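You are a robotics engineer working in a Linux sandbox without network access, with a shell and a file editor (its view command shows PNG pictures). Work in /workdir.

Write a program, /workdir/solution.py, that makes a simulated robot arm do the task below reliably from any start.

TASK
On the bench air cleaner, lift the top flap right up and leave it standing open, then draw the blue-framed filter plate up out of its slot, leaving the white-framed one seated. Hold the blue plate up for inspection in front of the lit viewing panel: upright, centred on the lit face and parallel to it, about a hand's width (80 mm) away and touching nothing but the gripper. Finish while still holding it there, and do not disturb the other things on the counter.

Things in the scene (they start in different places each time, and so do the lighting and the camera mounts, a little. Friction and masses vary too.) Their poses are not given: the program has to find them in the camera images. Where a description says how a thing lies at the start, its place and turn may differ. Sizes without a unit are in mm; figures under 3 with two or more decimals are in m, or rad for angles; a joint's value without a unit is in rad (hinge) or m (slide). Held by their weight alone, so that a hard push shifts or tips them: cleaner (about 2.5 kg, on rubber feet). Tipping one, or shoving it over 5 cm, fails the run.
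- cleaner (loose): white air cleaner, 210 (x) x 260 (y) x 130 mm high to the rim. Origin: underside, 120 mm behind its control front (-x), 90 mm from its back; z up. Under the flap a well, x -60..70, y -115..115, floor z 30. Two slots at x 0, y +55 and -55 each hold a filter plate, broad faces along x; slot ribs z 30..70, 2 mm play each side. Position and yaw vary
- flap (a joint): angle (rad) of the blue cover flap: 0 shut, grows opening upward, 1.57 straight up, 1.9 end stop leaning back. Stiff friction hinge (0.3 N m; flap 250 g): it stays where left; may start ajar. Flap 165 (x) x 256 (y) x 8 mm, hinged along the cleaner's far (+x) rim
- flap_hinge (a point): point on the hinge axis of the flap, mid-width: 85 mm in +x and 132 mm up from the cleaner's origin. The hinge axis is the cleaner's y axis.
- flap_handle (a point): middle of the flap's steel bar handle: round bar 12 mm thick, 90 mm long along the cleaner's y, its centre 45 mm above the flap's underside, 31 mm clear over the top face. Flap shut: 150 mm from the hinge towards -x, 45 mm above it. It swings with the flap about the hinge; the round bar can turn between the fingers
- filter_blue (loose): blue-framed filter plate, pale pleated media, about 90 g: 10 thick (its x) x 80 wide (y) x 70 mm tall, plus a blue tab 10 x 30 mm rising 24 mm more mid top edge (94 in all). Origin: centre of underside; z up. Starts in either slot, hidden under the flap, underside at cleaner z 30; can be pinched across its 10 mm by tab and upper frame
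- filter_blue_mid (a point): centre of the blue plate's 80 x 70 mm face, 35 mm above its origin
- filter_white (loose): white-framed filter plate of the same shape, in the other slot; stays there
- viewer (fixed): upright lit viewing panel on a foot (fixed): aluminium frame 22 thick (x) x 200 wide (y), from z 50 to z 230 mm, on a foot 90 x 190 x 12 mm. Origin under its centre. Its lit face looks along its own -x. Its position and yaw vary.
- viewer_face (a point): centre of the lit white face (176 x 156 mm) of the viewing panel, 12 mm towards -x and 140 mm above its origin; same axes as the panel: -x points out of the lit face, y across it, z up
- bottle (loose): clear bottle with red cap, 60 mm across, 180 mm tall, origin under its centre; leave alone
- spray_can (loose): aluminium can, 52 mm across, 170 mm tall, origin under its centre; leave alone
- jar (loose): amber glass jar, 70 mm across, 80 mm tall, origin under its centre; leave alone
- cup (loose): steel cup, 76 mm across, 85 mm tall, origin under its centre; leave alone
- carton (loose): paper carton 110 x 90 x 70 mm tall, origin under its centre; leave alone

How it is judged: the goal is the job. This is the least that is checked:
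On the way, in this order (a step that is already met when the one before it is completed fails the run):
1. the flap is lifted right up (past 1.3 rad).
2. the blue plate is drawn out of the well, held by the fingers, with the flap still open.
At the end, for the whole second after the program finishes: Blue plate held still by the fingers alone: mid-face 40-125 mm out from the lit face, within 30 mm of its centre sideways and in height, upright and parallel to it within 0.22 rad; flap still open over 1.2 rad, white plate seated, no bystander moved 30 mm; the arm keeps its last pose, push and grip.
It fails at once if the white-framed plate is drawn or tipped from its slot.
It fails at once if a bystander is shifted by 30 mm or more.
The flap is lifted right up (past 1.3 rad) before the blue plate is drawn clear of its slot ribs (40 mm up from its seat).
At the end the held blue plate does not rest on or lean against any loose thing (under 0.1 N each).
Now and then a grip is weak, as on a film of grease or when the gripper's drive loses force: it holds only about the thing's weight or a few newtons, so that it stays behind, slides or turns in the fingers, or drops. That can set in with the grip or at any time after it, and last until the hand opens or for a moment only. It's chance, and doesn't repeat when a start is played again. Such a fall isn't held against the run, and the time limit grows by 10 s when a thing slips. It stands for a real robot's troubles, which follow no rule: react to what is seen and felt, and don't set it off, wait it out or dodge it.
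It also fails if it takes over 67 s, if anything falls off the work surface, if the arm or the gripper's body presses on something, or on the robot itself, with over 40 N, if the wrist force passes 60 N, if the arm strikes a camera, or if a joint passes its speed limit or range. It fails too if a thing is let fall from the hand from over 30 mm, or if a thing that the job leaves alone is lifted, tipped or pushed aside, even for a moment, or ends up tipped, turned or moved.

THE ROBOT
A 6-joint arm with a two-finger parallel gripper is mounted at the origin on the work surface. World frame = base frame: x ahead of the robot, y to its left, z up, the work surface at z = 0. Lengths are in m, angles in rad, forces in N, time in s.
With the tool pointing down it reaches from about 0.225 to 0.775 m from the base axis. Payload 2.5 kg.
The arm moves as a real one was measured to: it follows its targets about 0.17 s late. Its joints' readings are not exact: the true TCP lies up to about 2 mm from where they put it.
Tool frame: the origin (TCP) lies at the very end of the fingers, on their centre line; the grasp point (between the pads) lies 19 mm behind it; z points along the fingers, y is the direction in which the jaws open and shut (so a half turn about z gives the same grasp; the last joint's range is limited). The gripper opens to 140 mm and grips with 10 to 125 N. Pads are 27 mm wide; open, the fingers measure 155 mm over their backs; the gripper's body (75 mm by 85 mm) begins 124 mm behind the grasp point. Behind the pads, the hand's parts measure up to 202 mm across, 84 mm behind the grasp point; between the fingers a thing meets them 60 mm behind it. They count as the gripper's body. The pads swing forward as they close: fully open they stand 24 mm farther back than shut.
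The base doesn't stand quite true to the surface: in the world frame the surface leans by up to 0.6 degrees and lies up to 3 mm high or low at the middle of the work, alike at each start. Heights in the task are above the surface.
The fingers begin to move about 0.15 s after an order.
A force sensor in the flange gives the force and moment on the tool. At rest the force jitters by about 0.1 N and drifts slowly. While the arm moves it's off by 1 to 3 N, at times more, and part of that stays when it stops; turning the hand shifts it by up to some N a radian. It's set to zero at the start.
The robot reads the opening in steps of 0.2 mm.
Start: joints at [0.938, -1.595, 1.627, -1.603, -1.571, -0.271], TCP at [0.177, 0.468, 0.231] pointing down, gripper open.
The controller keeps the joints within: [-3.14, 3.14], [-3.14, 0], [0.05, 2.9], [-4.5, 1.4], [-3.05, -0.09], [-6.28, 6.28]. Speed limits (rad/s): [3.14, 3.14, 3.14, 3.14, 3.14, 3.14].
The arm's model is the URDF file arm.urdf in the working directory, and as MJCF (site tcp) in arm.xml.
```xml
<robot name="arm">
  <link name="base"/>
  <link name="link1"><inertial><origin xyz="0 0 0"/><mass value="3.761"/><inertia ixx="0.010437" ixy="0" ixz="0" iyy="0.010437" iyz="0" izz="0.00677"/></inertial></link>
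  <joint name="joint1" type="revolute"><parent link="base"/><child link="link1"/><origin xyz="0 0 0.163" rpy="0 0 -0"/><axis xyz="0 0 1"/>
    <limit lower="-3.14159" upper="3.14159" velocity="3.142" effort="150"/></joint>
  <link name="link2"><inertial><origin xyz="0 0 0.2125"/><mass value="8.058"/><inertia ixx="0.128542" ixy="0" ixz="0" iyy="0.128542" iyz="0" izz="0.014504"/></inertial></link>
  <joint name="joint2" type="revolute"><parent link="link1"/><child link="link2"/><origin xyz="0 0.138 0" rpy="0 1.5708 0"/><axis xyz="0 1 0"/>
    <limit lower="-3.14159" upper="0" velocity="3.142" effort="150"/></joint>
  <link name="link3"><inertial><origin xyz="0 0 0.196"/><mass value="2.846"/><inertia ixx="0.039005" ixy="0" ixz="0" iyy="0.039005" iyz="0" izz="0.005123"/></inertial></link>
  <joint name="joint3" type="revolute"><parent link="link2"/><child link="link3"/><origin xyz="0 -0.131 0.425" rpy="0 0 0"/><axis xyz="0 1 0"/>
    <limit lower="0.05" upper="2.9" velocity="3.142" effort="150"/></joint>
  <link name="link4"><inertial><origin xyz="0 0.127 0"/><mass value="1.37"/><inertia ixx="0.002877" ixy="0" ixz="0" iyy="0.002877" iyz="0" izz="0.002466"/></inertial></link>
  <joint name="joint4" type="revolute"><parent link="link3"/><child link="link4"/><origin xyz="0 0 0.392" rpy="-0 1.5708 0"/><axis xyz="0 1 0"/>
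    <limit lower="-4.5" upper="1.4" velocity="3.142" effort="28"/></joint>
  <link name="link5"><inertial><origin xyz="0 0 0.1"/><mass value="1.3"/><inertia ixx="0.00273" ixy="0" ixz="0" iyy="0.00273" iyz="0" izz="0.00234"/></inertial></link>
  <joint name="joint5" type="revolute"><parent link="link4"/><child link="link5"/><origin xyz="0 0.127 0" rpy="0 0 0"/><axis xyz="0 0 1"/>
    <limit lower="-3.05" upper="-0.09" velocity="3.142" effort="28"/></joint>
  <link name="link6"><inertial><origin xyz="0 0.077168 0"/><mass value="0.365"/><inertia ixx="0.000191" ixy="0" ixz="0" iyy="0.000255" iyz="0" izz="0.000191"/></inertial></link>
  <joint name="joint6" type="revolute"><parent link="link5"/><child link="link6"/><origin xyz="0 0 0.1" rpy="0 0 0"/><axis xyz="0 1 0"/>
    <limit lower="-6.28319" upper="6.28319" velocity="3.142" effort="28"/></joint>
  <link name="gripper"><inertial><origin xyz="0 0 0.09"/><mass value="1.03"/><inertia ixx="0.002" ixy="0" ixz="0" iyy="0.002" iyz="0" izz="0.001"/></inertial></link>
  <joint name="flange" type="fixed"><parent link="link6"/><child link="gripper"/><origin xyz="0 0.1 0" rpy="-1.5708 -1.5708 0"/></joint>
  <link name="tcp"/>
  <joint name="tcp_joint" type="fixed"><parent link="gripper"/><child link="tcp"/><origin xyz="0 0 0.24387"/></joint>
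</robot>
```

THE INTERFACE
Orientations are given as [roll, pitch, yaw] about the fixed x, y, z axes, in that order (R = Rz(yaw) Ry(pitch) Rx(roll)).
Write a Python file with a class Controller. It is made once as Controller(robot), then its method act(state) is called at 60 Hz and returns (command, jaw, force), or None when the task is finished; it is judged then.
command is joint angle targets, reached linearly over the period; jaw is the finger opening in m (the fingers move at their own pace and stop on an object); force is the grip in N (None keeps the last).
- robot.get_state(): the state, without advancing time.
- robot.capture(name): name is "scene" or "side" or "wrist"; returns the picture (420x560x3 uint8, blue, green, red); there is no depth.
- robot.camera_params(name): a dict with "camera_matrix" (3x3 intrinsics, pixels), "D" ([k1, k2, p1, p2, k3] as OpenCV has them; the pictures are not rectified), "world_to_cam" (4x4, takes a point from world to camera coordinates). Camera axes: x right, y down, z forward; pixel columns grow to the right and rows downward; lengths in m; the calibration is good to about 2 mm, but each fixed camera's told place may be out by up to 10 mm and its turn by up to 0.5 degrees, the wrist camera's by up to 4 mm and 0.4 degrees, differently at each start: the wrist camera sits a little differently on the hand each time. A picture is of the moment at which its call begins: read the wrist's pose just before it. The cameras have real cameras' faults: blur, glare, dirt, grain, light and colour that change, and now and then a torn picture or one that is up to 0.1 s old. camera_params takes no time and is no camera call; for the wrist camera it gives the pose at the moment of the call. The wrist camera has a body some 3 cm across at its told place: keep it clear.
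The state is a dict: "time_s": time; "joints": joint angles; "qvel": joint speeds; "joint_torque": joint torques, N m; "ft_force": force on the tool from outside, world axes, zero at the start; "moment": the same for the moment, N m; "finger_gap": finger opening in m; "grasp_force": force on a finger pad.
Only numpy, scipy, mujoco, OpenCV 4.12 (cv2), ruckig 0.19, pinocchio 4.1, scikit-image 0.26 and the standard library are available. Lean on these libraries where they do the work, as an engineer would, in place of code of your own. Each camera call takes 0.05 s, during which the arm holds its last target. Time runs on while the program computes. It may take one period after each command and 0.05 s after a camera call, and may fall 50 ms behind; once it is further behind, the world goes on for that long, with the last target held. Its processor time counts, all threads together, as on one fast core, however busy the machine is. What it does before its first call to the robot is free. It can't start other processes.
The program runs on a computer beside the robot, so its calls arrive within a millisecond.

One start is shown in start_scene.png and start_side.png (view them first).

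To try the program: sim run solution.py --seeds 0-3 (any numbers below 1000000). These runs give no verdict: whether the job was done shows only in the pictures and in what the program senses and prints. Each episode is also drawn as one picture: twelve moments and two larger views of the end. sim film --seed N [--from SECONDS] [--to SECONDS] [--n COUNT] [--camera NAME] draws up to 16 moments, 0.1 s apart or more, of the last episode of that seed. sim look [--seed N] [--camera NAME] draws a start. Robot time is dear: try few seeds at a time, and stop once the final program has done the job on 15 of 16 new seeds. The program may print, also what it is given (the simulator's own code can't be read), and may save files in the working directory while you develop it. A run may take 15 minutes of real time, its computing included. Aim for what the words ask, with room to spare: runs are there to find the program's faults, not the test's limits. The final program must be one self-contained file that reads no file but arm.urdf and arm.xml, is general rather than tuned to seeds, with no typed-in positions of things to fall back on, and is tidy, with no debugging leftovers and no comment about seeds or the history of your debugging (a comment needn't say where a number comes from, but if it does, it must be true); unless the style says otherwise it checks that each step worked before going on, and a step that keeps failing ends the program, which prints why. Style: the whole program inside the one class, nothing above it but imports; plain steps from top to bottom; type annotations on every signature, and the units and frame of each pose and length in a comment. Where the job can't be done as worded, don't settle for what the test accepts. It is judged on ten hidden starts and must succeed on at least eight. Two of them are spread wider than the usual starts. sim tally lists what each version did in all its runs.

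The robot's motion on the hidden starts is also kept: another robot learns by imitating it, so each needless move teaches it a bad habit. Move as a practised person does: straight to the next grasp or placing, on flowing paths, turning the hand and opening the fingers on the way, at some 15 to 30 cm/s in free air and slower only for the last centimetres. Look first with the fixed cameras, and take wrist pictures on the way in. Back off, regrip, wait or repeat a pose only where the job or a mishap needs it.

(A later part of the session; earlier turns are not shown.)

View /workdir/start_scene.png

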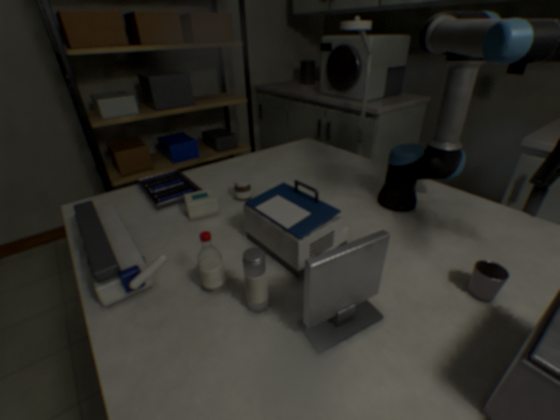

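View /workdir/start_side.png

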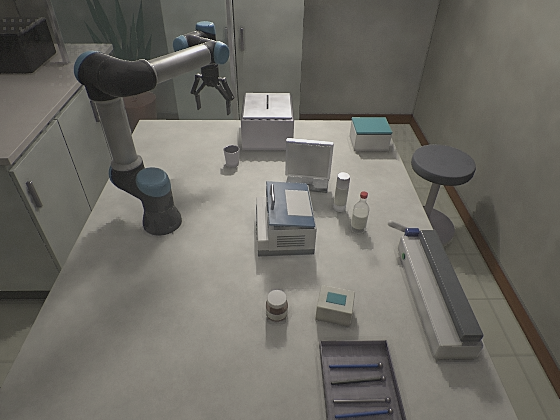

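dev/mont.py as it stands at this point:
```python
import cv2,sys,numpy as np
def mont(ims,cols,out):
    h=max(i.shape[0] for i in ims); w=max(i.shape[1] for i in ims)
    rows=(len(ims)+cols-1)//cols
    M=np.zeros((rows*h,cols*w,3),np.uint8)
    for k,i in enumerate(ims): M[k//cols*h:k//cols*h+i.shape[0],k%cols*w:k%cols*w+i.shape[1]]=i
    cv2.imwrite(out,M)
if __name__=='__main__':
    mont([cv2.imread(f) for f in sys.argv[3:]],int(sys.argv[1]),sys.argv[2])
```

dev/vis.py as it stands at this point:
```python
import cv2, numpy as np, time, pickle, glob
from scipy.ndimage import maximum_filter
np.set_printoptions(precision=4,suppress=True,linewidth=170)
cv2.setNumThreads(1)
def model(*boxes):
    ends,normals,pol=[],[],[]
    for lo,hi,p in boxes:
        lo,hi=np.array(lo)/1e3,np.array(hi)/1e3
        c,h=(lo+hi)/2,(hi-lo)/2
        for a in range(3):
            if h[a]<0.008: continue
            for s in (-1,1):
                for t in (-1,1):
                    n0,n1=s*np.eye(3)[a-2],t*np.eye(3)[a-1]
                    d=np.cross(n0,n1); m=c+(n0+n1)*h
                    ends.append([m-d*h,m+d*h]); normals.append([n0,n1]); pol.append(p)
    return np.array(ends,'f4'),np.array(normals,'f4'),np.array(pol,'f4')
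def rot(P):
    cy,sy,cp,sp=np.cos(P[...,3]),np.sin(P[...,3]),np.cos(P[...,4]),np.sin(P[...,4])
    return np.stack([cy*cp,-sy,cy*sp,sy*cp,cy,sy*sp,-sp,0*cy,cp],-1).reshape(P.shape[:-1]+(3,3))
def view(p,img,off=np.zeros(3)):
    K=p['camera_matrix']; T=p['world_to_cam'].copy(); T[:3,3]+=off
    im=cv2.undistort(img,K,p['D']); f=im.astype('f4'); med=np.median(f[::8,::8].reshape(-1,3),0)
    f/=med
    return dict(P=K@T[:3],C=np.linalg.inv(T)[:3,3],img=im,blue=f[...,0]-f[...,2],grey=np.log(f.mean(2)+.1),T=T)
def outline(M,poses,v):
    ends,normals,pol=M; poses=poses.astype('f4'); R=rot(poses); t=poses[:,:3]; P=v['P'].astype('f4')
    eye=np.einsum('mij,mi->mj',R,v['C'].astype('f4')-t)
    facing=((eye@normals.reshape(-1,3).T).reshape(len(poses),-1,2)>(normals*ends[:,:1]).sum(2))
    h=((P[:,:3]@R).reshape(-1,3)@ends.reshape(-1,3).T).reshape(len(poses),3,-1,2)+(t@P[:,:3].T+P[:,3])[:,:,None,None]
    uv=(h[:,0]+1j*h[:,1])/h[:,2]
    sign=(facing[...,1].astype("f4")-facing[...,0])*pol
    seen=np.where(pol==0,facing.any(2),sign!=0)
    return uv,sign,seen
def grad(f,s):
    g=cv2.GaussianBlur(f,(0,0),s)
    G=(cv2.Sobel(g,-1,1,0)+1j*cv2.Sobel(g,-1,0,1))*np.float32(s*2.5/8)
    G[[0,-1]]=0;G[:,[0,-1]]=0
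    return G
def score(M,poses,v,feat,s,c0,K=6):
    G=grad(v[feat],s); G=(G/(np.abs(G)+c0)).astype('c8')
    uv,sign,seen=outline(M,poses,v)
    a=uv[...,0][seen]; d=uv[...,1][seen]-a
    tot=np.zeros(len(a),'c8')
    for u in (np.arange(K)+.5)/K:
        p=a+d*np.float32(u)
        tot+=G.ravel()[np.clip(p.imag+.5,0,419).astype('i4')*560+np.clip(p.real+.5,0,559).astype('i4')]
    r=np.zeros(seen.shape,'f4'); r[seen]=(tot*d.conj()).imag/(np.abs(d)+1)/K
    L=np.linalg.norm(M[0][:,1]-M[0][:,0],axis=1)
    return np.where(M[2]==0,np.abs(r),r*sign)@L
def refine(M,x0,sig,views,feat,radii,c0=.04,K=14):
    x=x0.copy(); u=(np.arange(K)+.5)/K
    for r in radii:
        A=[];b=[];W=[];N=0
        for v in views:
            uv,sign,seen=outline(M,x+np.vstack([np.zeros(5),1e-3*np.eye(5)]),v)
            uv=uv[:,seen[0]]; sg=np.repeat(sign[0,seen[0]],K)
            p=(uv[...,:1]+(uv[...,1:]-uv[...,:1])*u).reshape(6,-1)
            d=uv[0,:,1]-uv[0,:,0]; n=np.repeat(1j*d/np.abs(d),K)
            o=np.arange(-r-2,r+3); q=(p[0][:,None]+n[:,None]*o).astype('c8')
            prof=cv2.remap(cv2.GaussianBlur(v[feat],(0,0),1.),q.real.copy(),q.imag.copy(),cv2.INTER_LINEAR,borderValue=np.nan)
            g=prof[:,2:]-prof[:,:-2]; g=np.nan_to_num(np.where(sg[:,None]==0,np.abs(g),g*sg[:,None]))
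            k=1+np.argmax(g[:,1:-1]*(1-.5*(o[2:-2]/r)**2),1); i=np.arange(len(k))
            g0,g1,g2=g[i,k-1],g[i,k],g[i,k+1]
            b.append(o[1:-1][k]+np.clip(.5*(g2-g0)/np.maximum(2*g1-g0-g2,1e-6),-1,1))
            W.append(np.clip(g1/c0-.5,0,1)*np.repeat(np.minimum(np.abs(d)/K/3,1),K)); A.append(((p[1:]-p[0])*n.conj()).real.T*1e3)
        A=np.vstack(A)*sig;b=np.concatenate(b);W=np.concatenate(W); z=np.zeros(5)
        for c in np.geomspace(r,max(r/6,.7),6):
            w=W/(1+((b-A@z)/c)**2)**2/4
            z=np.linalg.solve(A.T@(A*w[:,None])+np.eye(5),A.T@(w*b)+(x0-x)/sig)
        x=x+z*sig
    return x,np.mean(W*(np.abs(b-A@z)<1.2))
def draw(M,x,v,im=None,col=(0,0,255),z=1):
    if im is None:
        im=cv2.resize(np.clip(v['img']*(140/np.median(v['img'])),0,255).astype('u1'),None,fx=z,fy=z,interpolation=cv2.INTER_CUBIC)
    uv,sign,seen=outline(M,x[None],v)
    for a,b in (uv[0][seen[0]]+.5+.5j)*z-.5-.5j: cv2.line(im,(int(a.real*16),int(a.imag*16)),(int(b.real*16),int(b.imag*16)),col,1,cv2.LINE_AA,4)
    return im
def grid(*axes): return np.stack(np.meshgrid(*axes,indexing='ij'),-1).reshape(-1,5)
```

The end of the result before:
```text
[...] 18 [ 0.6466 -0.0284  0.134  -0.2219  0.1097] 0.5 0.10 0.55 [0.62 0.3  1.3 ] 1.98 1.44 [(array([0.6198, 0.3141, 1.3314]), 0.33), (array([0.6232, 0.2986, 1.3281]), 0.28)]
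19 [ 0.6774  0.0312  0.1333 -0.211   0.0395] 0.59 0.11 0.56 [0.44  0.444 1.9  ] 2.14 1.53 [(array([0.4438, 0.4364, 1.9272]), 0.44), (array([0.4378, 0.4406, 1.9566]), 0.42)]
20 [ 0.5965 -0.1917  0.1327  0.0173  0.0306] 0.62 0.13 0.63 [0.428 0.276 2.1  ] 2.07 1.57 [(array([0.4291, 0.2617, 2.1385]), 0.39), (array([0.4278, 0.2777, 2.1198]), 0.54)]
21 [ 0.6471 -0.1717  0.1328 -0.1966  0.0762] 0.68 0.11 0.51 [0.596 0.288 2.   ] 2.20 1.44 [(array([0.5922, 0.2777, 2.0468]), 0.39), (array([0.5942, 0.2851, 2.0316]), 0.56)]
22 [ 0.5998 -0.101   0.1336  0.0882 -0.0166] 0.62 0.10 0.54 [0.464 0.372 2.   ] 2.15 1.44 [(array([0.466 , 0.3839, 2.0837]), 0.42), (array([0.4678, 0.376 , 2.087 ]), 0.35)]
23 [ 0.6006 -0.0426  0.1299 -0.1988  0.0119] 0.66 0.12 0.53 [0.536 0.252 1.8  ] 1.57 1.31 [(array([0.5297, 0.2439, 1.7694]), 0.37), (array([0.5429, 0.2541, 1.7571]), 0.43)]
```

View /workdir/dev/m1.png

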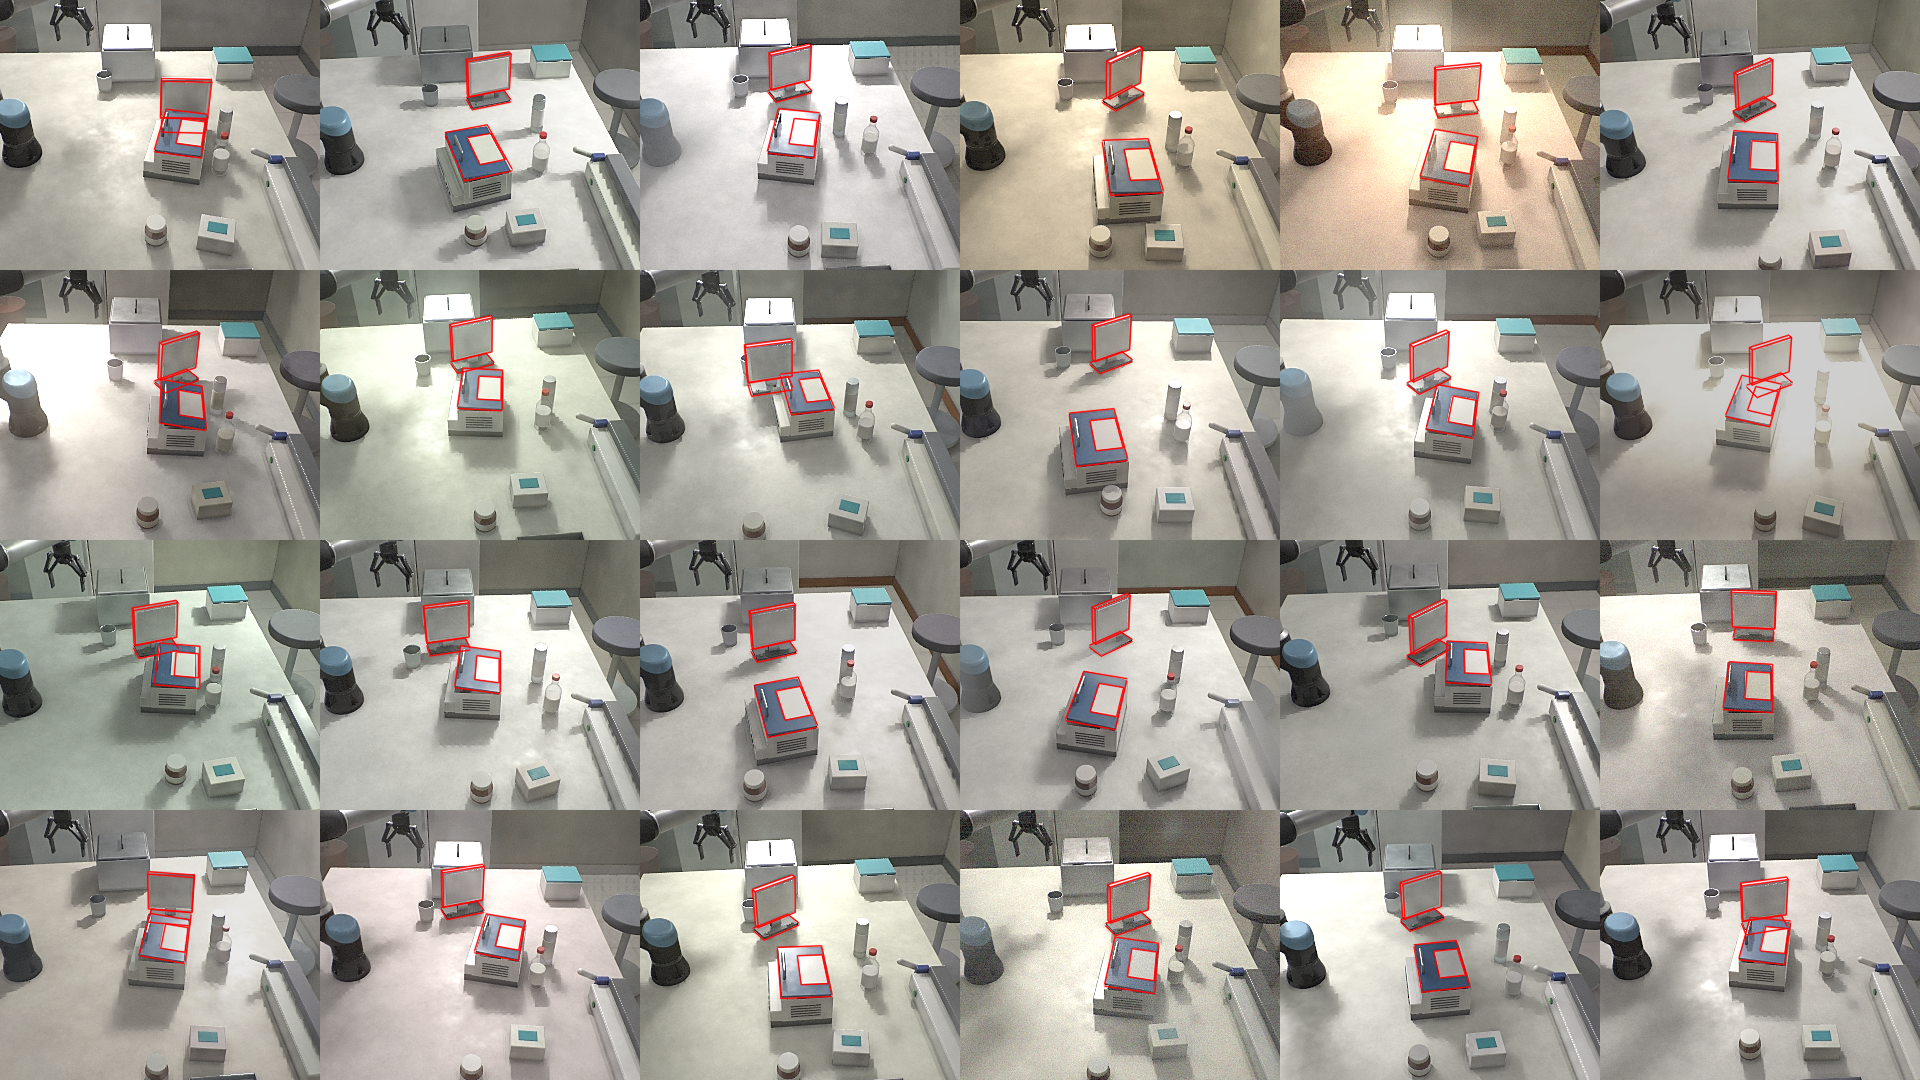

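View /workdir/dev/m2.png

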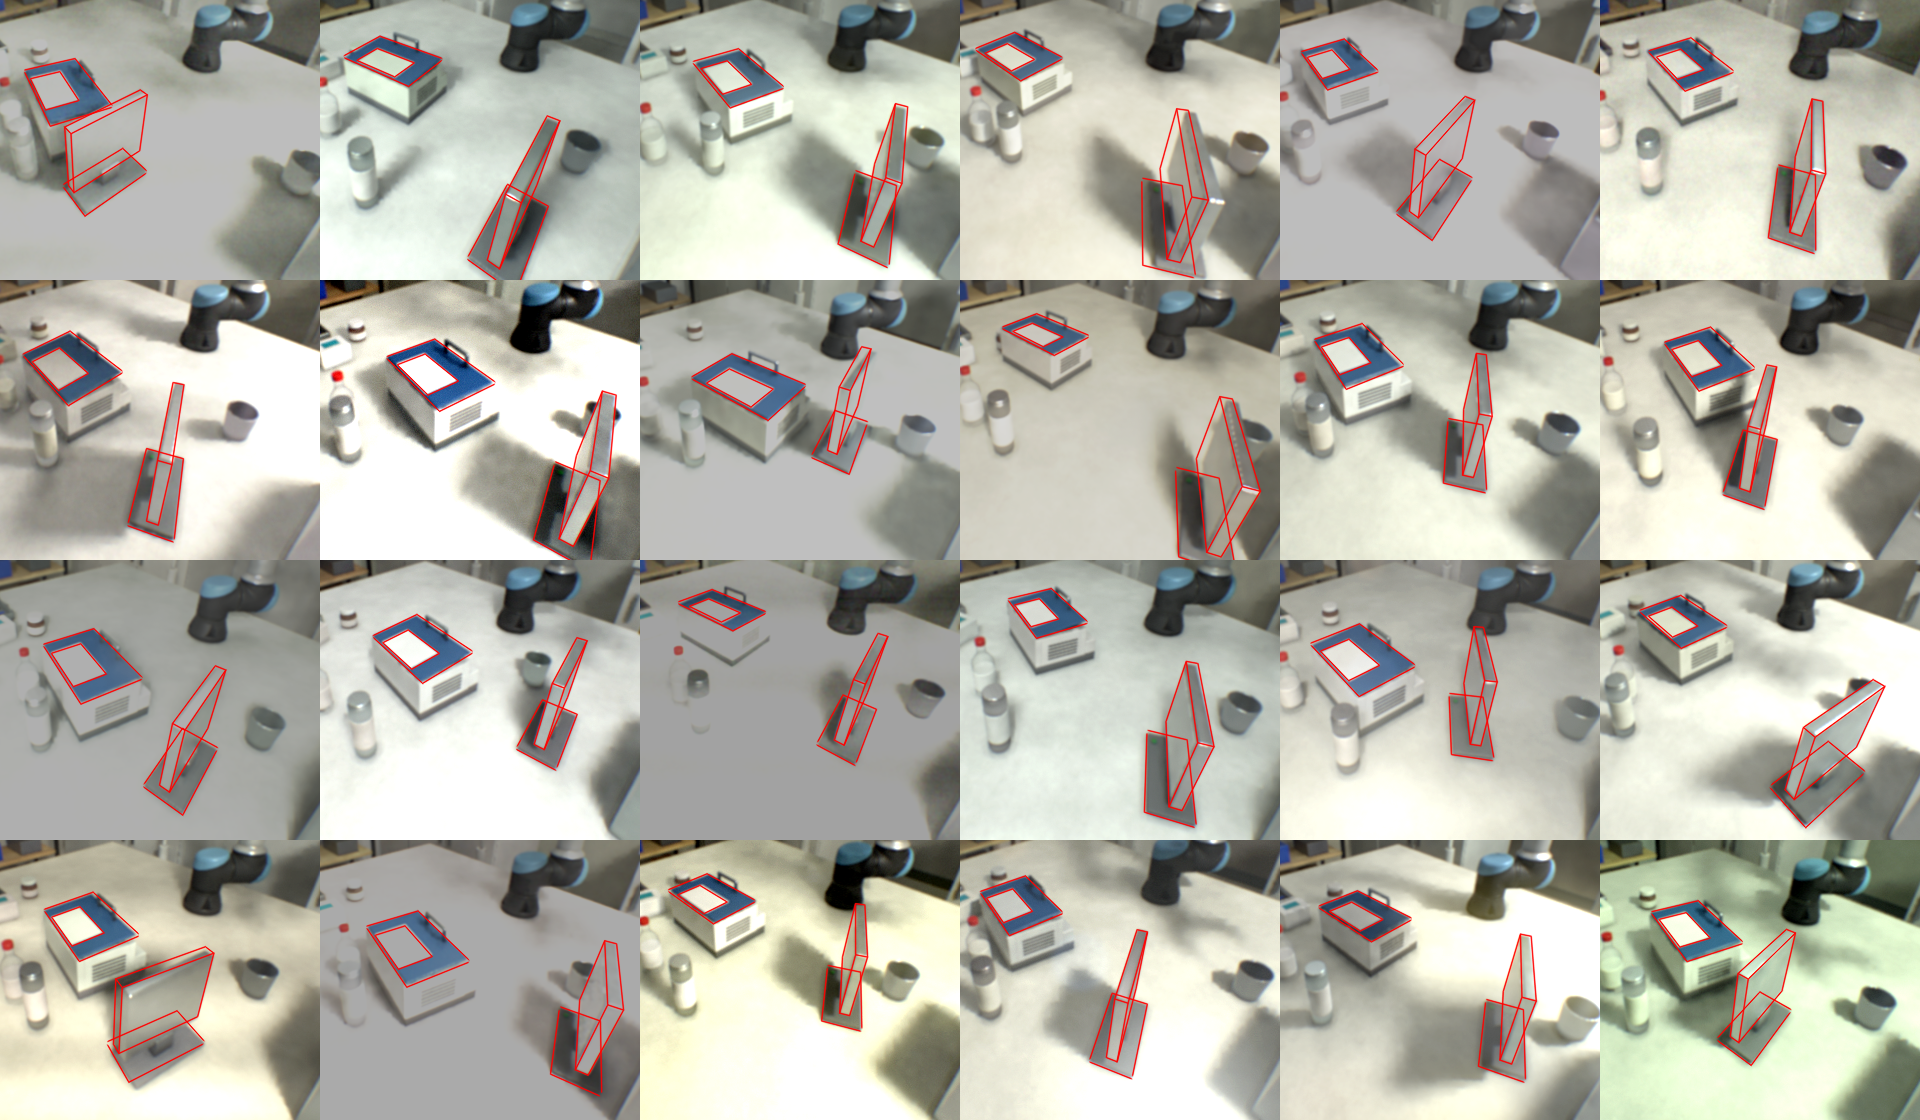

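```bash
cd /workdir/dev; cat > t3.py <<'E'
from vis import *; from mont import mont
import mujoco
m=mujoco.MjModel.from_xml_path('../arm.xml'); d=mujoco.MjData(m)
def fk(q):
    d.qpos[:]=q; mujoco.mj_kinematics(m,d); R=d.site_xmat[0].reshape(3,3); p=d.site_xpos[0]
    return np.r_[p,np.arctan2(R[1,1],R[0,1]),0]
# hand frame: x jaw axis, y toward camera, z up
PAD=model(((-77.5,-13.5,24),(-70,13.5,64),-1),((70,-13.5,24),(77.5,13.5,64),-1))
ims=[];E=[]
for s in range(24):
    st,out=pickle.load(open(f'd0/s{s}.pkl','rb')); v=view(out[4][1],out[4][2]); h=fk(st['joints'])
    M=tuple(a[[not(abs(e[0,2]-.064)<1e-4 and abs(e[1,2]-.064)<1e-4) for e in PAD[0]]] for a in PAD)
    x,q=refine(M,h,np.array([.004,.004,.004,1e-4,1e-4]),[v],'grey',[14,6,3],.08)
    e=rot(h).T@(x-h)[:3]*1e3; E.append(e); print(s,e,q)
    im=draw(M,x,v,z=2)[480:]; ims.append(np.hstack([im[:,:260],im[:,-300:]]))
print(np.mean(E,0),np.std(E,0))
mont(ims[:12],3,'m1.png')
E
python3 t3.py
```

View /workdir/dev/m1.png

```text
0 [-0.1681 -2.8017  1.4313] 0.6666667
1 [-3.7632 -2.5305  1.2606] 0.70238096
2 [ 0.1639 -3.5903  0.0847] 0.66411626
3 [-0.7075 -1.069   2.863 ] 0.63095236
4 [-0.4949 -0.3928 -1.9407] 0.5595238
5 [-0.0041  1.8131 -1.1273] 0.6666667
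6 [ 0.4072 -1.2907  3.4017] 0.5595238
7 [-1.32   -1.247   2.1666] 0.61900204
8 [-1.9156 -1.8159  0.3597] 0.5213744
9 [ 0.8327 -0.9107  1.0293] 0.6666667
10 [-3.5861 -2.2962 -1.6413] 0.6547619
11 [ 1.0503 -3.8937 -0.5051] 0.58078825
12 [-1.5384  0.1478  3.3042] 0.64285713
13 [ 1.4359 -0.822   2.1889] 0.5595238
14 [-0.1595 -2.7532  0.771 ] 0.6666667
15 [-4.7213 -0.7516  3.1343] 0.5595238
16 [-1.5187 -3.3138  2.5263] 0.6666667
17 [-1.0744  1.6251  3.6247] 0.65719604
18 [-0.1516 -3.0862  3.9662] 0.6185436
19 [-2.7077 -1.4139  1.1187] 0.6158961
20 [-0.727   0.1108  2.6958] 0.60714287
21 [-0.4556  0.159   0.8908] 0.6666667
22 [-0.0039 -2.4762 -0.7562] 0.6547619
23 [-0.2633 -1.9103  3.3116] 0.65002143
[-0.8913 -1.4379  1.4233] [1.5069 1.4957 1.7187]
```

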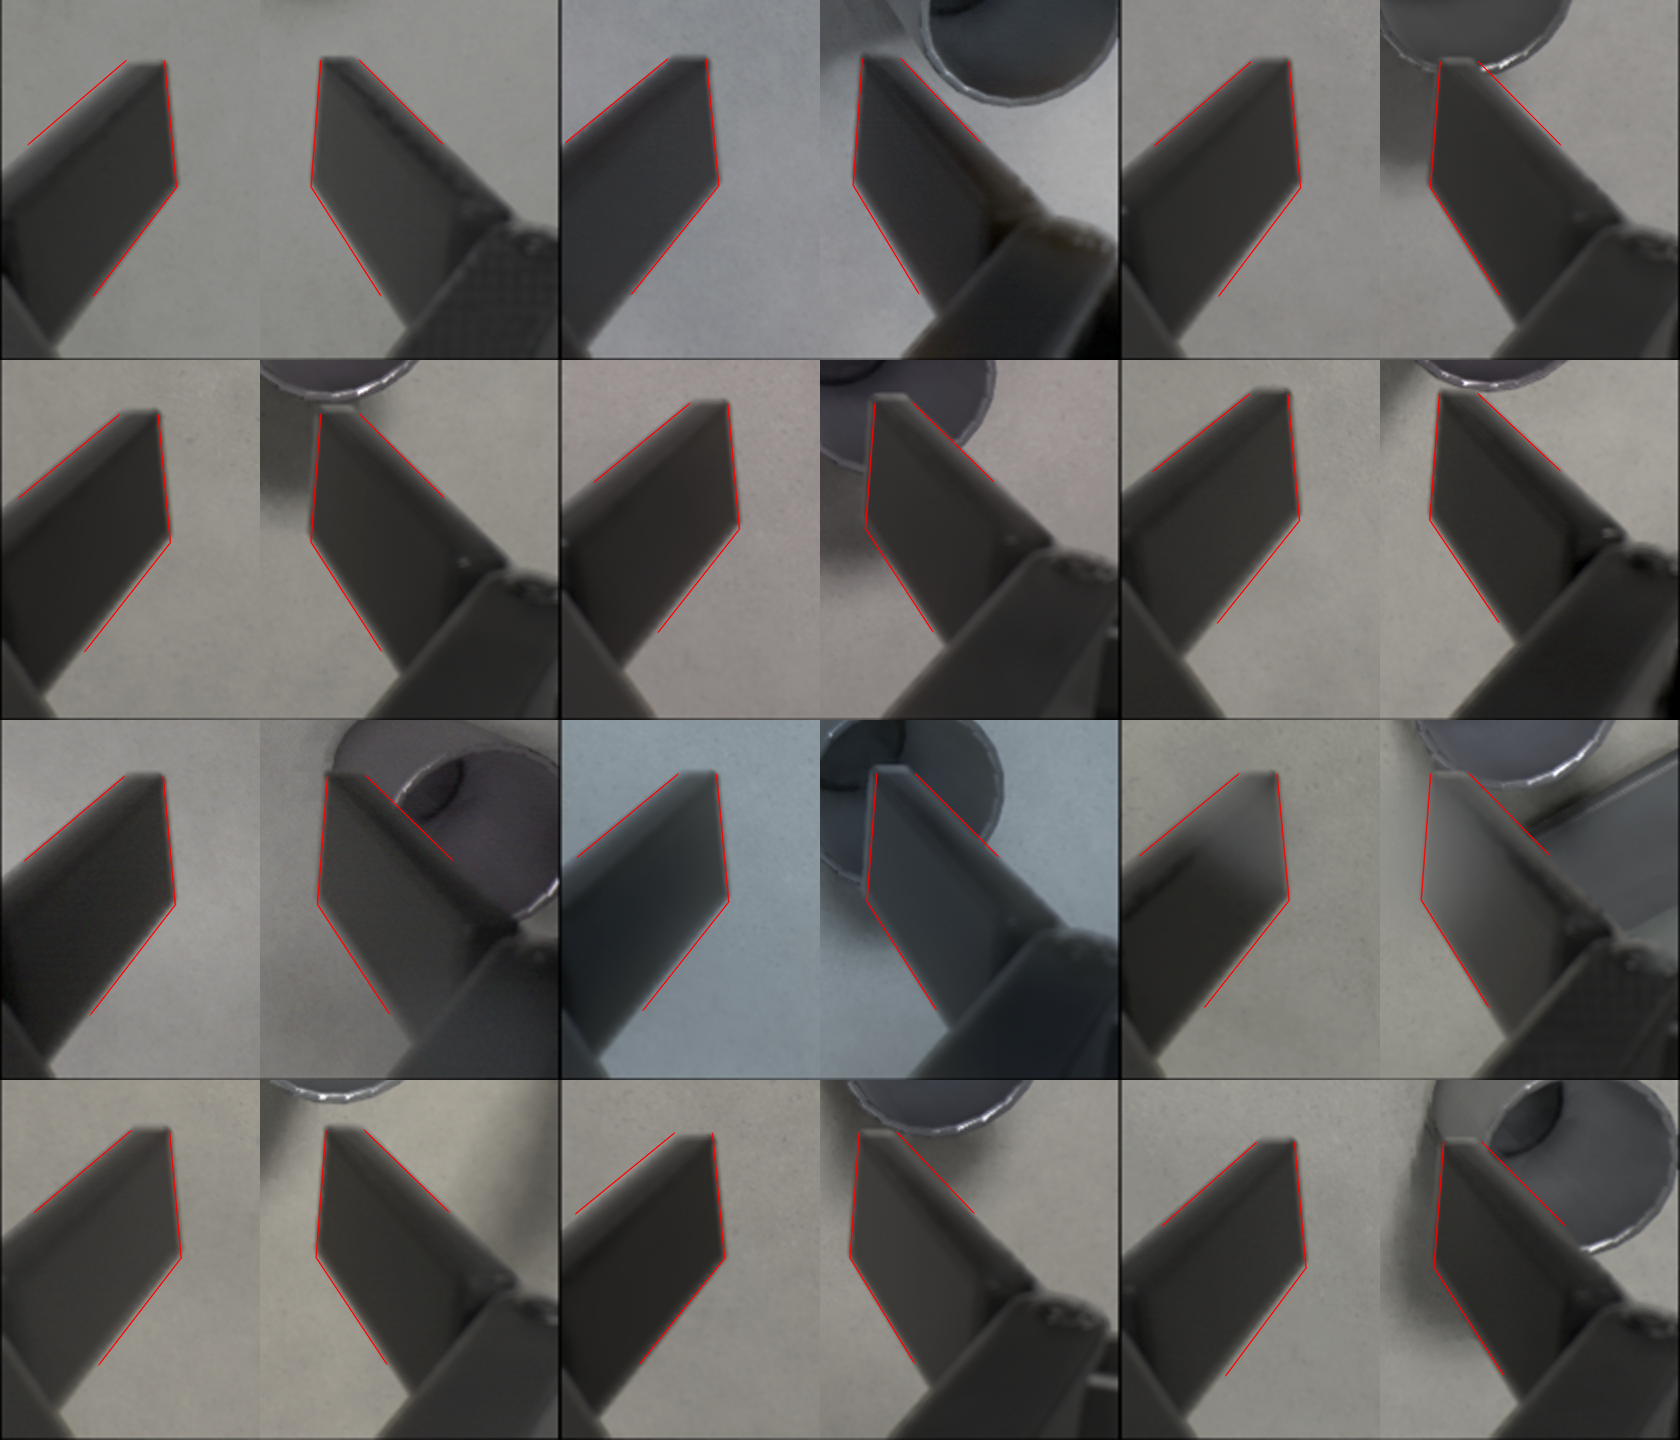

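```bash
cd /workdir; cat > solution.py <<'E'
from collections.abc import Callable, Iterator
from typing import Any, NamedTuple

import cv2
import mujoco
import numpy as np
import ruckig
from scipy.ndimage import maximum_filter
from scipy.spatial.transform import Rotation


class Controller:
    """Opens the air cleaner's flap, draws the blue plate and holds it before the viewer."""

    Command = tuple[np.ndarray, float, float]
    Steps = Iterator[Command]

    class Model(NamedTuple):
        ends: np.ndarray
        normals: np.ndarray
        polarity: np.ndarray
        feature: str

    class View(NamedTuple):
        projection: np.ndarray
        eye: np.ndarray
        features: dict[str, np.ndarray]

    class Stroke(NamedTuple):
        start: float
        profile: ruckig.Trajectory
        shift: np.ndarray

    PERIOD = 1 / 60
    LAG = 0.17
    HANDLE = np.array([-0.150, 0, 0.045])
    HINGE_HEIGHT = 0.132
    OPEN_ANGLE = 1.75
    SLOTS = np.array([[-0.085, 0.055, -0.102], [-0.085, -0.055, -0.102]])
    PLATE_GRASP = 0.050
    FAST, SLOW = 0.28, 0.12

    def __init__(self, robot: Any) -> None:
        cv2.setNumThreads(1)
        self.arm = mujoco.MjModel.from_xml_path("arm.xml")
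        self.arm_data = mujoco.MjData(self.arm)
        self.flap_model = self._model("blue", [(-165, -128, 0, 0, 128, 8, 1), (-94.5, -75, 7, -4, 75, 8, -1)])
        self.plate_model = self._model("blue", [(-5, -40, 64, 5, 40, 70, 1), (-5, -15, 70, 5, 15, 94, 1)])
        self.viewer_model = self._model("grey", [(-11, -100, 50, 11, 100, 230, 0), (-45, -95, 0, 45, 95, 12, -1)])
        self.pads_model = self._model("grey", [(-77.5, -13.5, 24, -70, 13.5, 64, -1), (70, -13.5, 24, 77.5, 13.5, 64, -1)])
        self.robot = robot
        self.state = robot.get_state()
        self.clock = 0.0
        self.joints = np.array(self.state["joints"])
        self.goal = self._hand()
        self.strokes = []
        self.jaw, self.grip = 0.14, 20.0
        self.mount_error = np.zeros(3)
        self.rectifiers = {}
        self.steps = self._job()

    def act(self, state: dict[str, Any]) -> Command | None:
        self.clock += min(state["time_s"] - self.state["time_s"], 5 * self.PERIOD)
        self.state = state
        try:
            return next(self.steps, None)
        except RuntimeError as reason:
            print(f"Stopped: {reason}")
            return None

    def _job(self) -> Steps:
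        self._survey()
        yield self._command()
        yield from self._reach_handle()
        yield from self._swing_flap()
        yield from self._reach_plate()
        yield from self._present()

    def _survey(self) -> None:
        views = [self._capture("side"), self._capture("scene")]
        hand = self._hand()
        pads, _ = self._fit(self.pads_model, hand, [.004, .004, .004, 0, 0], [self._capture("wrist", False)], [14, 6, 3])
        self.mount_error = self._turn(hand).T @ (hand - pads)[:3]
        self.flap, _ = self._search(self.flap_model, views, [.62, 0, self.HINGE_HEIGHT, 0, .08], [.28, .36, 0, .8, 0], [.02, .02, 1, .1, 1], 2.5)
        self.flap, _ = self._fit(self.flap_model, self.flap, [.02, .02, .003, .1, .1], views, [8, 4, 3])
        self.viewer, _ = self._search(self.viewer_model, views, [.52, .31, 0, 1.8, 0], [.28, .30, 0, 1.0, 0], [.012, .012, 1, .1, 1], 1.6)
        self.viewer = np.mean([self._fit(self.viewer_model, self.viewer, [.02, .02, 0, .1, 0], [v], [5, 3])[0] for v in views], 0)

    def _handle_grasp(self, flap: np.ndarray) -> np.ndarray:
        return np.r_[self._place(flap, self.HANDLE) - [0, 0, .020], flap[3], 0]

    def _reach_handle(self) -> Steps:
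        self.jaw = 0.05
        self._move(self._at_height(self.goal, .29), self.FAST)
        over = self._move(self._at_height(self._handle_grasp(self.flap), .29), self.FAST)
        down = self._move(self._handle_grasp(self.flap), .15, start=over - .3)
        fits = []
        for moment in (over - .15, over + .15, down - .2):
            yield from self._wait_until(moment)
            view = yield from self._glance()
            fit, support = self._fit(self.flap_model, self.flap, [.02, .02, .01, .1, .1], [view], [24, 10, 4, 3])
            if support > .3:
                fits.append(fit)
                self.flap = np.median(fits, 0)
                self._move(self._handle_grasp(self.flap), self.SLOW)
        yield from self._wait_until(self._arrival())

    def _close(self, force: float) -> Steps:
        self.jaw, self.grip = 0.0, force
        deadline = self.clock + 1
        while self.clock < deadline and (self.state["finger_gap"] > .016 or self.state["grasp_force"] < force / 2):
            if self.state["finger_gap"] > .022:
                self.tare = np.array(self.state["ft_force"])
            yield self._command()

    def _swing_flap(self) -> Steps:
        yield from self._close(20)
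        radius = np.linalg.norm(self.HANDLE)
        first = self.flap[4]
        profile = self._profile((self.OPEN_ANGLE - first) * radius, .17)
        start = self.clock
        while self.clock < start + profile.duration + .1:
            self.flap[4] = first + (self.OPEN_ANGLE - first) * profile.at_time(min(self.clock - start, profile.duration))[0][0]
            outward = (self._hand()[:3] + [0, 0, .02] - self.flap[:3]) / radius
            pull = (self.state["ft_force"] - self.tare) @ outward
            self.flap[:3] += outward * (pull - np.clip(pull, -3, 3)) * 4e-4 * self.PERIOD
            self.goal = self._handle_grasp(self.flap)
            yield self._command()
        self.jaw = .032
        yield from self._wait_until(self.clock + .1)

    def _plate_grasp(self) -> np.ndarray:
        return self.plate + [0, 0, self.PLATE_GRASP, 0, 0]

    def _reach_plate(self) -> Steps:
        view = yield from self._glance()
        body = self.flap * [1, 1, 1, 1, 0]
        found = [self._search(self.plate_model, [view], np.r_[self._place(body, slot), body[3:]], [.012, .012, 0, 0, 0], [.002, .002, 1, 1, 1], 2) for slot in self.SLOTS]
        self.plate = found[int(found[1][1] > found[0][1])][0]
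        up = self._move(self._at_height(self.goal, .32), self.FAST)
        over = self._move(self._at_height(self._plate_grasp(), .32), self.FAST, start=up - .15)
        down = self._move(self._plate_grasp(), .2, start=over - .35)
        fits = []
        for moment in (over + .1, over + .4, over + .65):
            yield from self._wait_until(moment)
            view = yield from self._glance()
            fit, support = self._fit(self.plate_model, self.plate, [.01, .01, .002, .03, 0], [view], [12, 5, 3])
            if support > .25:
                fits.append(fit)
                self.plate = np.median(fits, 0)
                self._move(self._plate_grasp(), self.SLOW)
        yield from self._wait_until(self._arrival())
        yield from self._close(40)

    def _hold_pose(self) -> np.ndarray:
        body = self.flap * [1, 1, 1, 1, 0]
        for distance in np.arange(.080, .049, -.002):
            mid = self._place(self.viewer, [-.012 - distance, 0, .14])
            corners = mid + np.array([[-.005, y, 0] for y in np.linspace(-.04, .04, 5)]) @ self._turn(self.viewer).T
            local = (corners - body[:3]) @ self._turn(body)
            outside = np.maximum(np.abs(local[:, :2] - [-.085, 0]) - [.095, .13], 0)
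            if np.linalg.norm(outside, axis=1).min() > .012:
                break
        return np.r_[mid + [0, 0, self.PLATE_GRASP - .035], self.viewer[3], 0]

    def _present(self) -> Steps:
        up = self._move(self._at_height(self.goal, .25), .2)
        over = self._move(self._at_height(self._hold_pose(), .25), .25, start=up - .3)
        down = self._move(self._hold_pose(), .12, start=over - .1)
        fits = []
        for moment in (up - .3, over - .3, over - .05, over + .2):
            yield from self._wait_until(moment)
            view = yield from self._glance()
            if moment < up:
                continue
            guess, _ = self._search(self.viewer_model, [view], self.viewer, [.018, .018, 0, .06, 0], [.003, .003, 1, .03, 1], 2)
            fit, support = self._fit(self.viewer_model, guess, [.01, .01, .002, .05, 0], [view], [5, 3])
            if support > .15:
                fits.append(fit)
                self.viewer = np.median(fits, 0)
                self._move(self._hold_pose(), self.SLOW)
        yield from self._wait_until(self._arrival() + .3)
        self._capture("wrist"); self._capture("side"); self._capture("scene")

    # Motion

    def _move(self, target: np.ndarray, speed: float, start: float | None = None) -> float:
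        shift = target - self.goal
        length = max(np.linalg.norm(shift[:3]), .18 * np.linalg.norm(shift[3:]), 1e-4)
        stroke = self.Stroke(self.clock if start is None else max(start, self.clock), self._profile(length, speed), shift)
        self.strokes.append(stroke)
        self.goal = np.array(target)
        return stroke.start + stroke.profile.duration

    @staticmethod
    def _profile(length: float, speed: float) -> ruckig.Trajectory:
        request = ruckig.InputParameter(1)
        request.current_position, request.target_position = [0.0], [1.0]
        request.max_velocity = [speed / length]
        request.max_acceleration = [0.8 / length]
        request.max_jerk = [6.0 / length]
        profile = ruckig.Trajectory(1)
        ruckig.Ruckig(1).calculate(request, profile)
        return profile

    def _arrival(self) -> float:
        return max((s.start + s.profile.duration for s in self.strokes), default=self.clock)

    def _wait_until(self, moment: float) -> Steps:
        while self.clock < moment:
            yield self._command()

    def _target(self, moment: float) -> np.ndarray:
        target = self.goal.copy()
        for start, profile, shift in self.strokes:
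            target -= shift * (1 - profile.at_time(np.clip(moment - start, 0, profile.duration))[0][0])
        return target

    def _command(self, lead: float = 0.0) -> Command:
        self.strokes = [s for s in self.strokes if s.start + s.profile.duration > self.clock]
        target = self._target(self.clock + self.PERIOD + lead)
        wanted = Rotation.from_euler("ZX", target[3:]).as_matrix() @ [[0, 1, 0], [1, 0, 0], [0, 0, -1]]
        jacobian = np.zeros((6, 6))
        for _ in range(3):
            position, turn = self._forward(self.joints)
            mujoco.mj_jacSite(self.arm, self.arm_data, jacobian[:3], jacobian[3:], 0)
            error = np.r_[target[:3] - position, Rotation.from_matrix(wanted @ turn.T).as_rotvec()]
            self.joints = self.joints + np.linalg.solve(jacobian, error)
        return self.joints, self.jaw, self.grip

    def _forward(self, joints: np.ndarray) -> tuple[np.ndarray, np.ndarray]:
        self.arm_data.qpos[:] = joints
        mujoco.mj_kinematics(self.arm, self.arm_data)
        mujoco.mj_comPos(self.arm, self.arm_data)
        return self.arm_data.site_xpos[0].copy(), self.arm_data.site_xmat[0].reshape(3, 3).copy()

    def _hand(self) -> np.ndarray:
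        position, turn = self._forward(self.robot.get_state()["joints"])
        return np.r_[position, np.arctan2(turn[1, 1], turn[0, 1]), 0]

    # Geometry

    @staticmethod
    def _at_height(pose: np.ndarray, height: float) -> np.ndarray:
        return np.r_[pose[:2], height, pose[3:]]

    @staticmethod
    def _turn(pose: np.ndarray) -> np.ndarray:
        cy, sy, cp, sp = np.cos(pose[..., 3]), np.sin(pose[..., 3]), np.cos(pose[..., 4]), np.sin(pose[..., 4])
        rows = [cy * cp, -sy, cy * sp, sy * cp, cy, sy * sp, -sp, 0 * cp, cp]
        return np.stack(rows, -1).reshape(pose.shape[:-1] + (3, 3))

    def _place(self, pose: np.ndarray, point: np.ndarray) -> np.ndarray:
        return pose[:3] + np.asarray(point) @ self._turn(pose).T

    # Vision

    def _glance(self) -> Steps:
        yield self._command(lead=.025)
        return self._capture("wrist")

    def _capture(self, name: str, mask: bool = True) -> View:
        params = self.robot.camera_params(name)
        hand = self._hand()
        picture = self.robot.capture(name)
        matrix, pose = np.array(params["camera_matrix"]), np.linalg.inv(params["world_to_cam"])
        if name not in self.rectifiers:
            self.rectifiers[name] = cv2.initUndistortRectifyMap(matrix, np.array(params["D"]), None, matrix, picture.shape[1::-1], cv2.CV_16SC2)
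        picture = cv2.remap(picture, *self.rectifiers[name], cv2.INTER_LINEAR, borderMode=cv2.BORDER_REPLICATE)
        white = np.maximum(np.median(picture[::8, ::8].reshape(-1, 3), 0), 1)
        blue, green, red = (channel / np.float32(level) for channel, level in zip(cv2.split(picture), white))
        features = {"blue": blue - red, "grey": np.log((blue + green + red) / 3 + .1) / 2}
        if name == "wrist":
            pose[:3, 3] += self._turn(hand) @ self.mount_error
        projection = matrix @ np.linalg.inv(pose)[:3]
        if name == "wrist" and mask:
            hidden = np.zeros(picture.shape[:2], np.uint8)
            half = self.state["finger_gap"] / 2
            for side in (-1, 1):
                for xs, ys, zs in (((0, .009), (-.0145, .0145), (0, .08)), ((0, .028), (-.016, .016), (.05, .1)), ((0, .06), (-.02, .02), (.09, .14))):
                    box = self._place(hand, [[side * (half + x), y, z] for x in xs for y in ys for z in zs])
                    pixels = box @ projection[:, :3].T + projection[:, 3]
                    cv2.fillConvexPoly(hidden, cv2.convexHull((pixels[:, :2] / pixels[:, 2:]).astype(np.int32)), 1)
            for feature in features.values():
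                feature[hidden > 0] = np.nan
        return self.View(projection.astype("f4"), pose[:3, 3].astype("f4"), features)

    def _model(self, feature: str, boxes: list[tuple[float, ...]]) -> Model:
        edges = []
        for box in boxes:
            low, high = np.array(box[:3]) / 1000, np.array(box[3:6]) / 1000
            centre, half = (low + high) / 2, (high - low) / 2
            for axis in np.flatnonzero(half > .0045):
                for first in (-np.eye(3)[axis - 2], np.eye(3)[axis - 2]):
                    for second in (-np.eye(3)[axis - 1], np.eye(3)[axis - 1]):
                        middle, along = centre + (first + second) * half, np.cross(first, second) * half
                        edges.append(([middle - along, middle + along], [first, second], box[6]))
        return self.Model(*(np.array(column, "f4") for column in zip(*edges)), feature)

    def _outline(self, model: Model, poses: np.ndarray, view: View) -> tuple[np.ndarray, np.ndarray, np.ndarray]:
        poses = poses.astype("f4")
        count, turns = len(poses), self._turn(poses)
        eyes = np.einsum("mij,mi->mj", turns, view.eye - poses[:, :3])
        facing = (eyes @ model.normals.reshape(-1, 3).T).reshape(count, -1, 2) > (model.normals * model.ends[:, :1]).sum(2)
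        matrix, offset = view.projection[:, :3], view.projection[:, 3]
        points = ((matrix @ turns).reshape(-1, 3) @ model.ends.reshape(-1, 3).T).reshape(count, 3, -1, 2)
        points += (poses[:, :3] @ matrix.T + offset)[:, :, None, None]
        signs = (facing[..., 1].astype("f4") - facing[..., 0]) * model.polarity
        seen = np.where(model.polarity == 0, facing.any(2), signs != 0)
        return (points[:, 0] + 1j * points[:, 1]) / points[:, 2], signs, seen

    def _score(self, model: Model, poses: np.ndarray, view: View, blur: float) -> np.ndarray:
        smooth = cv2.GaussianBlur(view.features[model.feature], (0, 0), blur)
        slopes = [cv2.patchNaNs(cv2.Sobel(smooth, -1, dx, 1 - dx, scale=.3 * blur), 0) for dx in (1, 0)]
        slope = slopes[0] + 1j * slopes[1]
        slope /= np.abs(slope) + .05
        slope[[0, -1]] = slope[:, [0, -1]] = 0
        rows, columns = slope.shape
        pixels, signs, seen = self._outline(model, poses, view)
        first = pixels[..., 0][seen]
        along = pixels[..., 1][seen] - first
        total = np.zeros_like(first)
        for share in (np.arange(6, dtype="f4") + .5) / 6:
            point = first + along * share + (.5 + .5j)
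            total += slope.take(point.imag.clip(0, rows - 1).astype("i4") * columns + point.real.clip(0, columns - 1).astype("i4"))
        contrast = np.zeros(seen.shape, "f4")
        contrast[seen] = (total * along.conj()).imag / (np.abs(along) + 1) / 6
        lengths = np.linalg.norm(model.ends[:, 1] - model.ends[:, 0], axis=1)
        return np.where(model.polarity == 0, np.abs(contrast), contrast * signs) @ lengths

    def _search(self, model: Model, views: list[View], centre: np.ndarray, reach: list[float], step: list[float], blur: float) -> tuple[np.ndarray, float]:
        axes = [c + s * np.arange(-round(r / s), round(r / s) + 1) for c, r, s in zip(centre, reach, step)]
        poses = np.stack(np.meshgrid(*axes, indexing="ij"), -1)
        total = 0
        for view in views:
            score = self._score(model, poses.reshape(-1, 5), view, blur).reshape(poses.shape[:-1])
            total = total + .3 * score + maximum_filter(score, (3, 3, 1, 1, 1))
        return poses.reshape(-1, 5)[total.argmax()], float(total.max())

    def _fit(self, model: Model, guess: np.ndarray, spread: list[float], views: list[View], radii: list[int]) -> tuple[np.ndarray, float]:
        spread, error = np.array(spread), np.zeros(5)
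        smooth = [cv2.GaussianBlur(view.features[model.feature], (0, 0), 1) for view in views]
        for radius in radii:
            matches = [self._match_edges(model, guess + error * spread, *pair, radius) for pair in zip(views, smooth)]
            jacobian, misses, weights = (np.concatenate(part) for part in zip(*matches))
            jacobian, change = jacobian * spread, np.zeros(5)
            for scale in np.geomspace(radius, max(radius / 6, .7), 6):
                robust = weights / (1 + ((misses - jacobian @ change) / scale) ** 2) ** 2 / 4
                change = np.linalg.solve((jacobian.T * robust) @ jacobian + np.eye(5), jacobian.T @ (robust * misses) - error)
            error += change
        return guess + error * spread, float(np.mean(weights * (np.abs(misses - jacobian @ change) < 1.2)))

    def _match_edges(self, model: Model, pose: np.ndarray, view: View, image: np.ndarray, radius: int) -> tuple[np.ndarray, np.ndarray, np.ndarray]:
        count, nudge = 14, 1e-3
        pixels, signs, seen = self._outline(model, pose + nudge * np.eye(6, 5, -1), view)
        first, along = pixels[:, seen[0], :1], np.diff(pixels[:, seen[0]])
        points = (first + along * (np.arange(count) + .5) / count).reshape(6, -1)
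        along, signs = np.repeat(along[0], count), np.repeat(signs[0, seen[0]], count)[:, None]
        across = 1j * along / np.abs(along)
        offsets = np.arange(-radius - 2, radius + 3)
        probes = points[0, :, None] + across[:, None] * offsets
        values = cv2.remap(image, probes.real.astype("f4"), probes.imag.astype("f4"), cv2.INTER_LINEAR, borderValue=np.nan)
        steps = np.nan_to_num(values[:, 2:] - values[:, :-2])
        steps = np.where(signs == 0, np.abs(steps), steps * signs)
        best = np.argmax(steps[:, 1:-1] * (1 - .5 * (offsets[2:-2] / radius) ** 2), 1)
        before, peak, after = (steps[np.arange(len(best)), best + k] for k in range(3))
        misses = best - radius + np.clip((after - before) / np.maximum(4 * peak - 2 * before - 2 * after, 1e-6), -1, 1)
        weights = np.clip(peak / .04 - .5, 0, 1) * np.minimum(np.abs(along) / count / 3, 1)
        return ((points[1:] - points[0]) * across.conj()).real.T / nudge, misses, weights
E
mkdir -p dev/runs; cat > dev/wrap_tail.py <<'E'

import pickle as _pk, time as _tm
_Base=Controller
class _Rec:
    def __init__(s,r): s.r=r; s.caps=[]
    def get_state(s): return s.r.get_state()
    def camera_params(s,n): return s.r.camera_params(n)
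    def capture(s,n):
        st=s.r.get_state(); p=s.r.camera_params(n); im=s.r.capture(n); s.caps.append(dict(name=n,st=st,p=p,im=im,fits=[])); return im
class Controller(_Base):
    def __init__(s,robot):
        s.rec=_Rec(robot); s.log=[]; np.set_printoptions(precision=4,suppress=True,linewidth=170); super().__init__(s.rec)
    def _capture(s,*a,**k):
        v=super()._capture(*a,**k); s.rec.caps[-1].update(P=v.projection,eye=v.eye); s._ids=getattr(s,'_ids',{}); s._ids[id(v.projection)]=s.rec.caps[-1]; return v
    def _fit(s,model,guess,spread,views,*a,**k):
        x,q=super()._fit(model,guess,spread,views,*a,**k)
        nm=[n for n,m in vars(s).items() if m is model]; nm=nm[0] if nm else '?'
        for v in views: s._ids[id(v.projection)]['fits'].append((nm,np.array(guess),x.copy(),q))
        return x,q
    def act(s,st):
        t=_tm.process_time(); c=super().act(st)
        g=s.steps; names=[]
        while g is not None and getattr(g,'gi_frame',None) is not None: names.append(g.gi_code.co_name); g=g.gi_yieldfrom
        s.log.append((st,c,names,_tm.process_time()-t))
        if c is None:
            f='/workdir/dev/runs/%d.pkl'%_tm.time_ns()
            _pk.dump(dict(log=s.log,caps=s.rec.caps,vars={k:v for k,v in vars(s).items() if isinstance(v,(np.ndarray,float))}),open(f,'wb')); print(f)
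        return c
E
cat > dev/go.sh <<'E'
#!/bin/bash
cd /workdir; cat ${2:-solution.py} dev/wrap_tail.py > dev/logged.py; sim run dev/logged.py --seeds $1 > dev/last.txt 2>&1
python3 - <<'P'
import re,os
t=open('/workdir/dev/last.txt').read()
for blk in re.split(r'(?m)^(?=seed \d+:)',t):
    m=re.match(r'seed (\d+):',blk); f=re.search(r'/workdir/dev/runs/\d+.pkl',blk)
    if m and f: os.rename(f[0],f'/workdir/dev/runs/s{m[1]}.pkl')
print('\n'.join(l for l in t.splitlines() if '.pkl' not in l and 'printed:' not in l).replace('(forces smoothed over 0.04 s; joint_speed as a share of its limit)',''))
P
E
chmod +x dev/go.sh
cat > dev/show.py <<'E'
import sys,pickle,numpy as np,cv2; sys.path.insert(0,'/workdir'); sys.path.insert(0,'/workdir/dev')
import os; os.chdir('/workdir')
from solution import Controller; from mont import mont
np.set_printoptions(precision=4,suppress=True,linewidth=190)
class R:
    def get_state(s): return dict(joints=np.array([0.938,-1.595,1.627,-1.603,-1.571,-0.271]),time_s=0,finger_gap=.14,ft_force=np.zeros(3))
    def camera_params(s,n): return [o[1] for o in pickle.load(open('dev/d0/s0.pkl','rb'))[1] if o[0]==n][0]
C=Controller(R())
def load(s): return pickle.load(open(f'dev/runs/s{s}.pkl','rb'))
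def pic(c):
    im=cv2.undistort(c['im'],c['p']['camera_matrix'],c['p']['D']); im=np.clip(im*min(3,200/np.percentile(im,90)),0,255).astype('u1')
    for nm,g,x,q in c['fits']:
        if nm=='?': continue
        uv,sg,seen=C._outline(getattr(C,nm),x[None],C.View(c['P'],c['eye'],{}))
        for a,b in uv[0][seen[0]]: cv2.line(im,(int(a.real*16),int(a.imag*16)),(int(b.real*16),int(b.imag*16)),(0,0,255),1,cv2.LINE_AA,4)
    cv2.putText(im,'%.2f'%c['st']['time_s'],(5,20),0,.6,(0,255,255),2); return im
def fits(d):
    for c in d['caps']:
        for nm,g,x,q in c['fits']: print('%.2f'%c['st']['time_s'],c['name'],nm,x,'%.2f'%q)
def trace(d,t0=0,t1=99,k=4):
    L=[l for l in d['log'] if l[1] is not None]
    for i,(st,c,n,cpu) in enumerate(L):
        if t0<=st['time_s']<=t1 and (i%k==0 or cpu>.02):
            p=C._forward(st['joints'])[0]; v=np.linalg.norm(C._forward(st['joints']+st['qvel']*.01)[0]-p)/.01
            print('%.2f'%st['time_s'],p,'v%.2f'%v,np.round(st['ft_force'],1),'gap %.1f gf %.1f'%(st['finger_gap']*1e3,st['grasp_force']),n[1:],'cpu %.3f'%cpu if cpu>.01 else '')
if __name__=='__main__':
    d=load(sys.argv[1]); fits(d)
    if len(sys.argv)>2: trace(d,float(sys.argv[2]),float(sys.argv[3]),int(sys.argv[4]))
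    mont([pic(c) for c in d['caps'][3:23]],4,'dev/m1.png')
E
dev/go.sh 1; python3 dev/show.py 1 0 99 5
```

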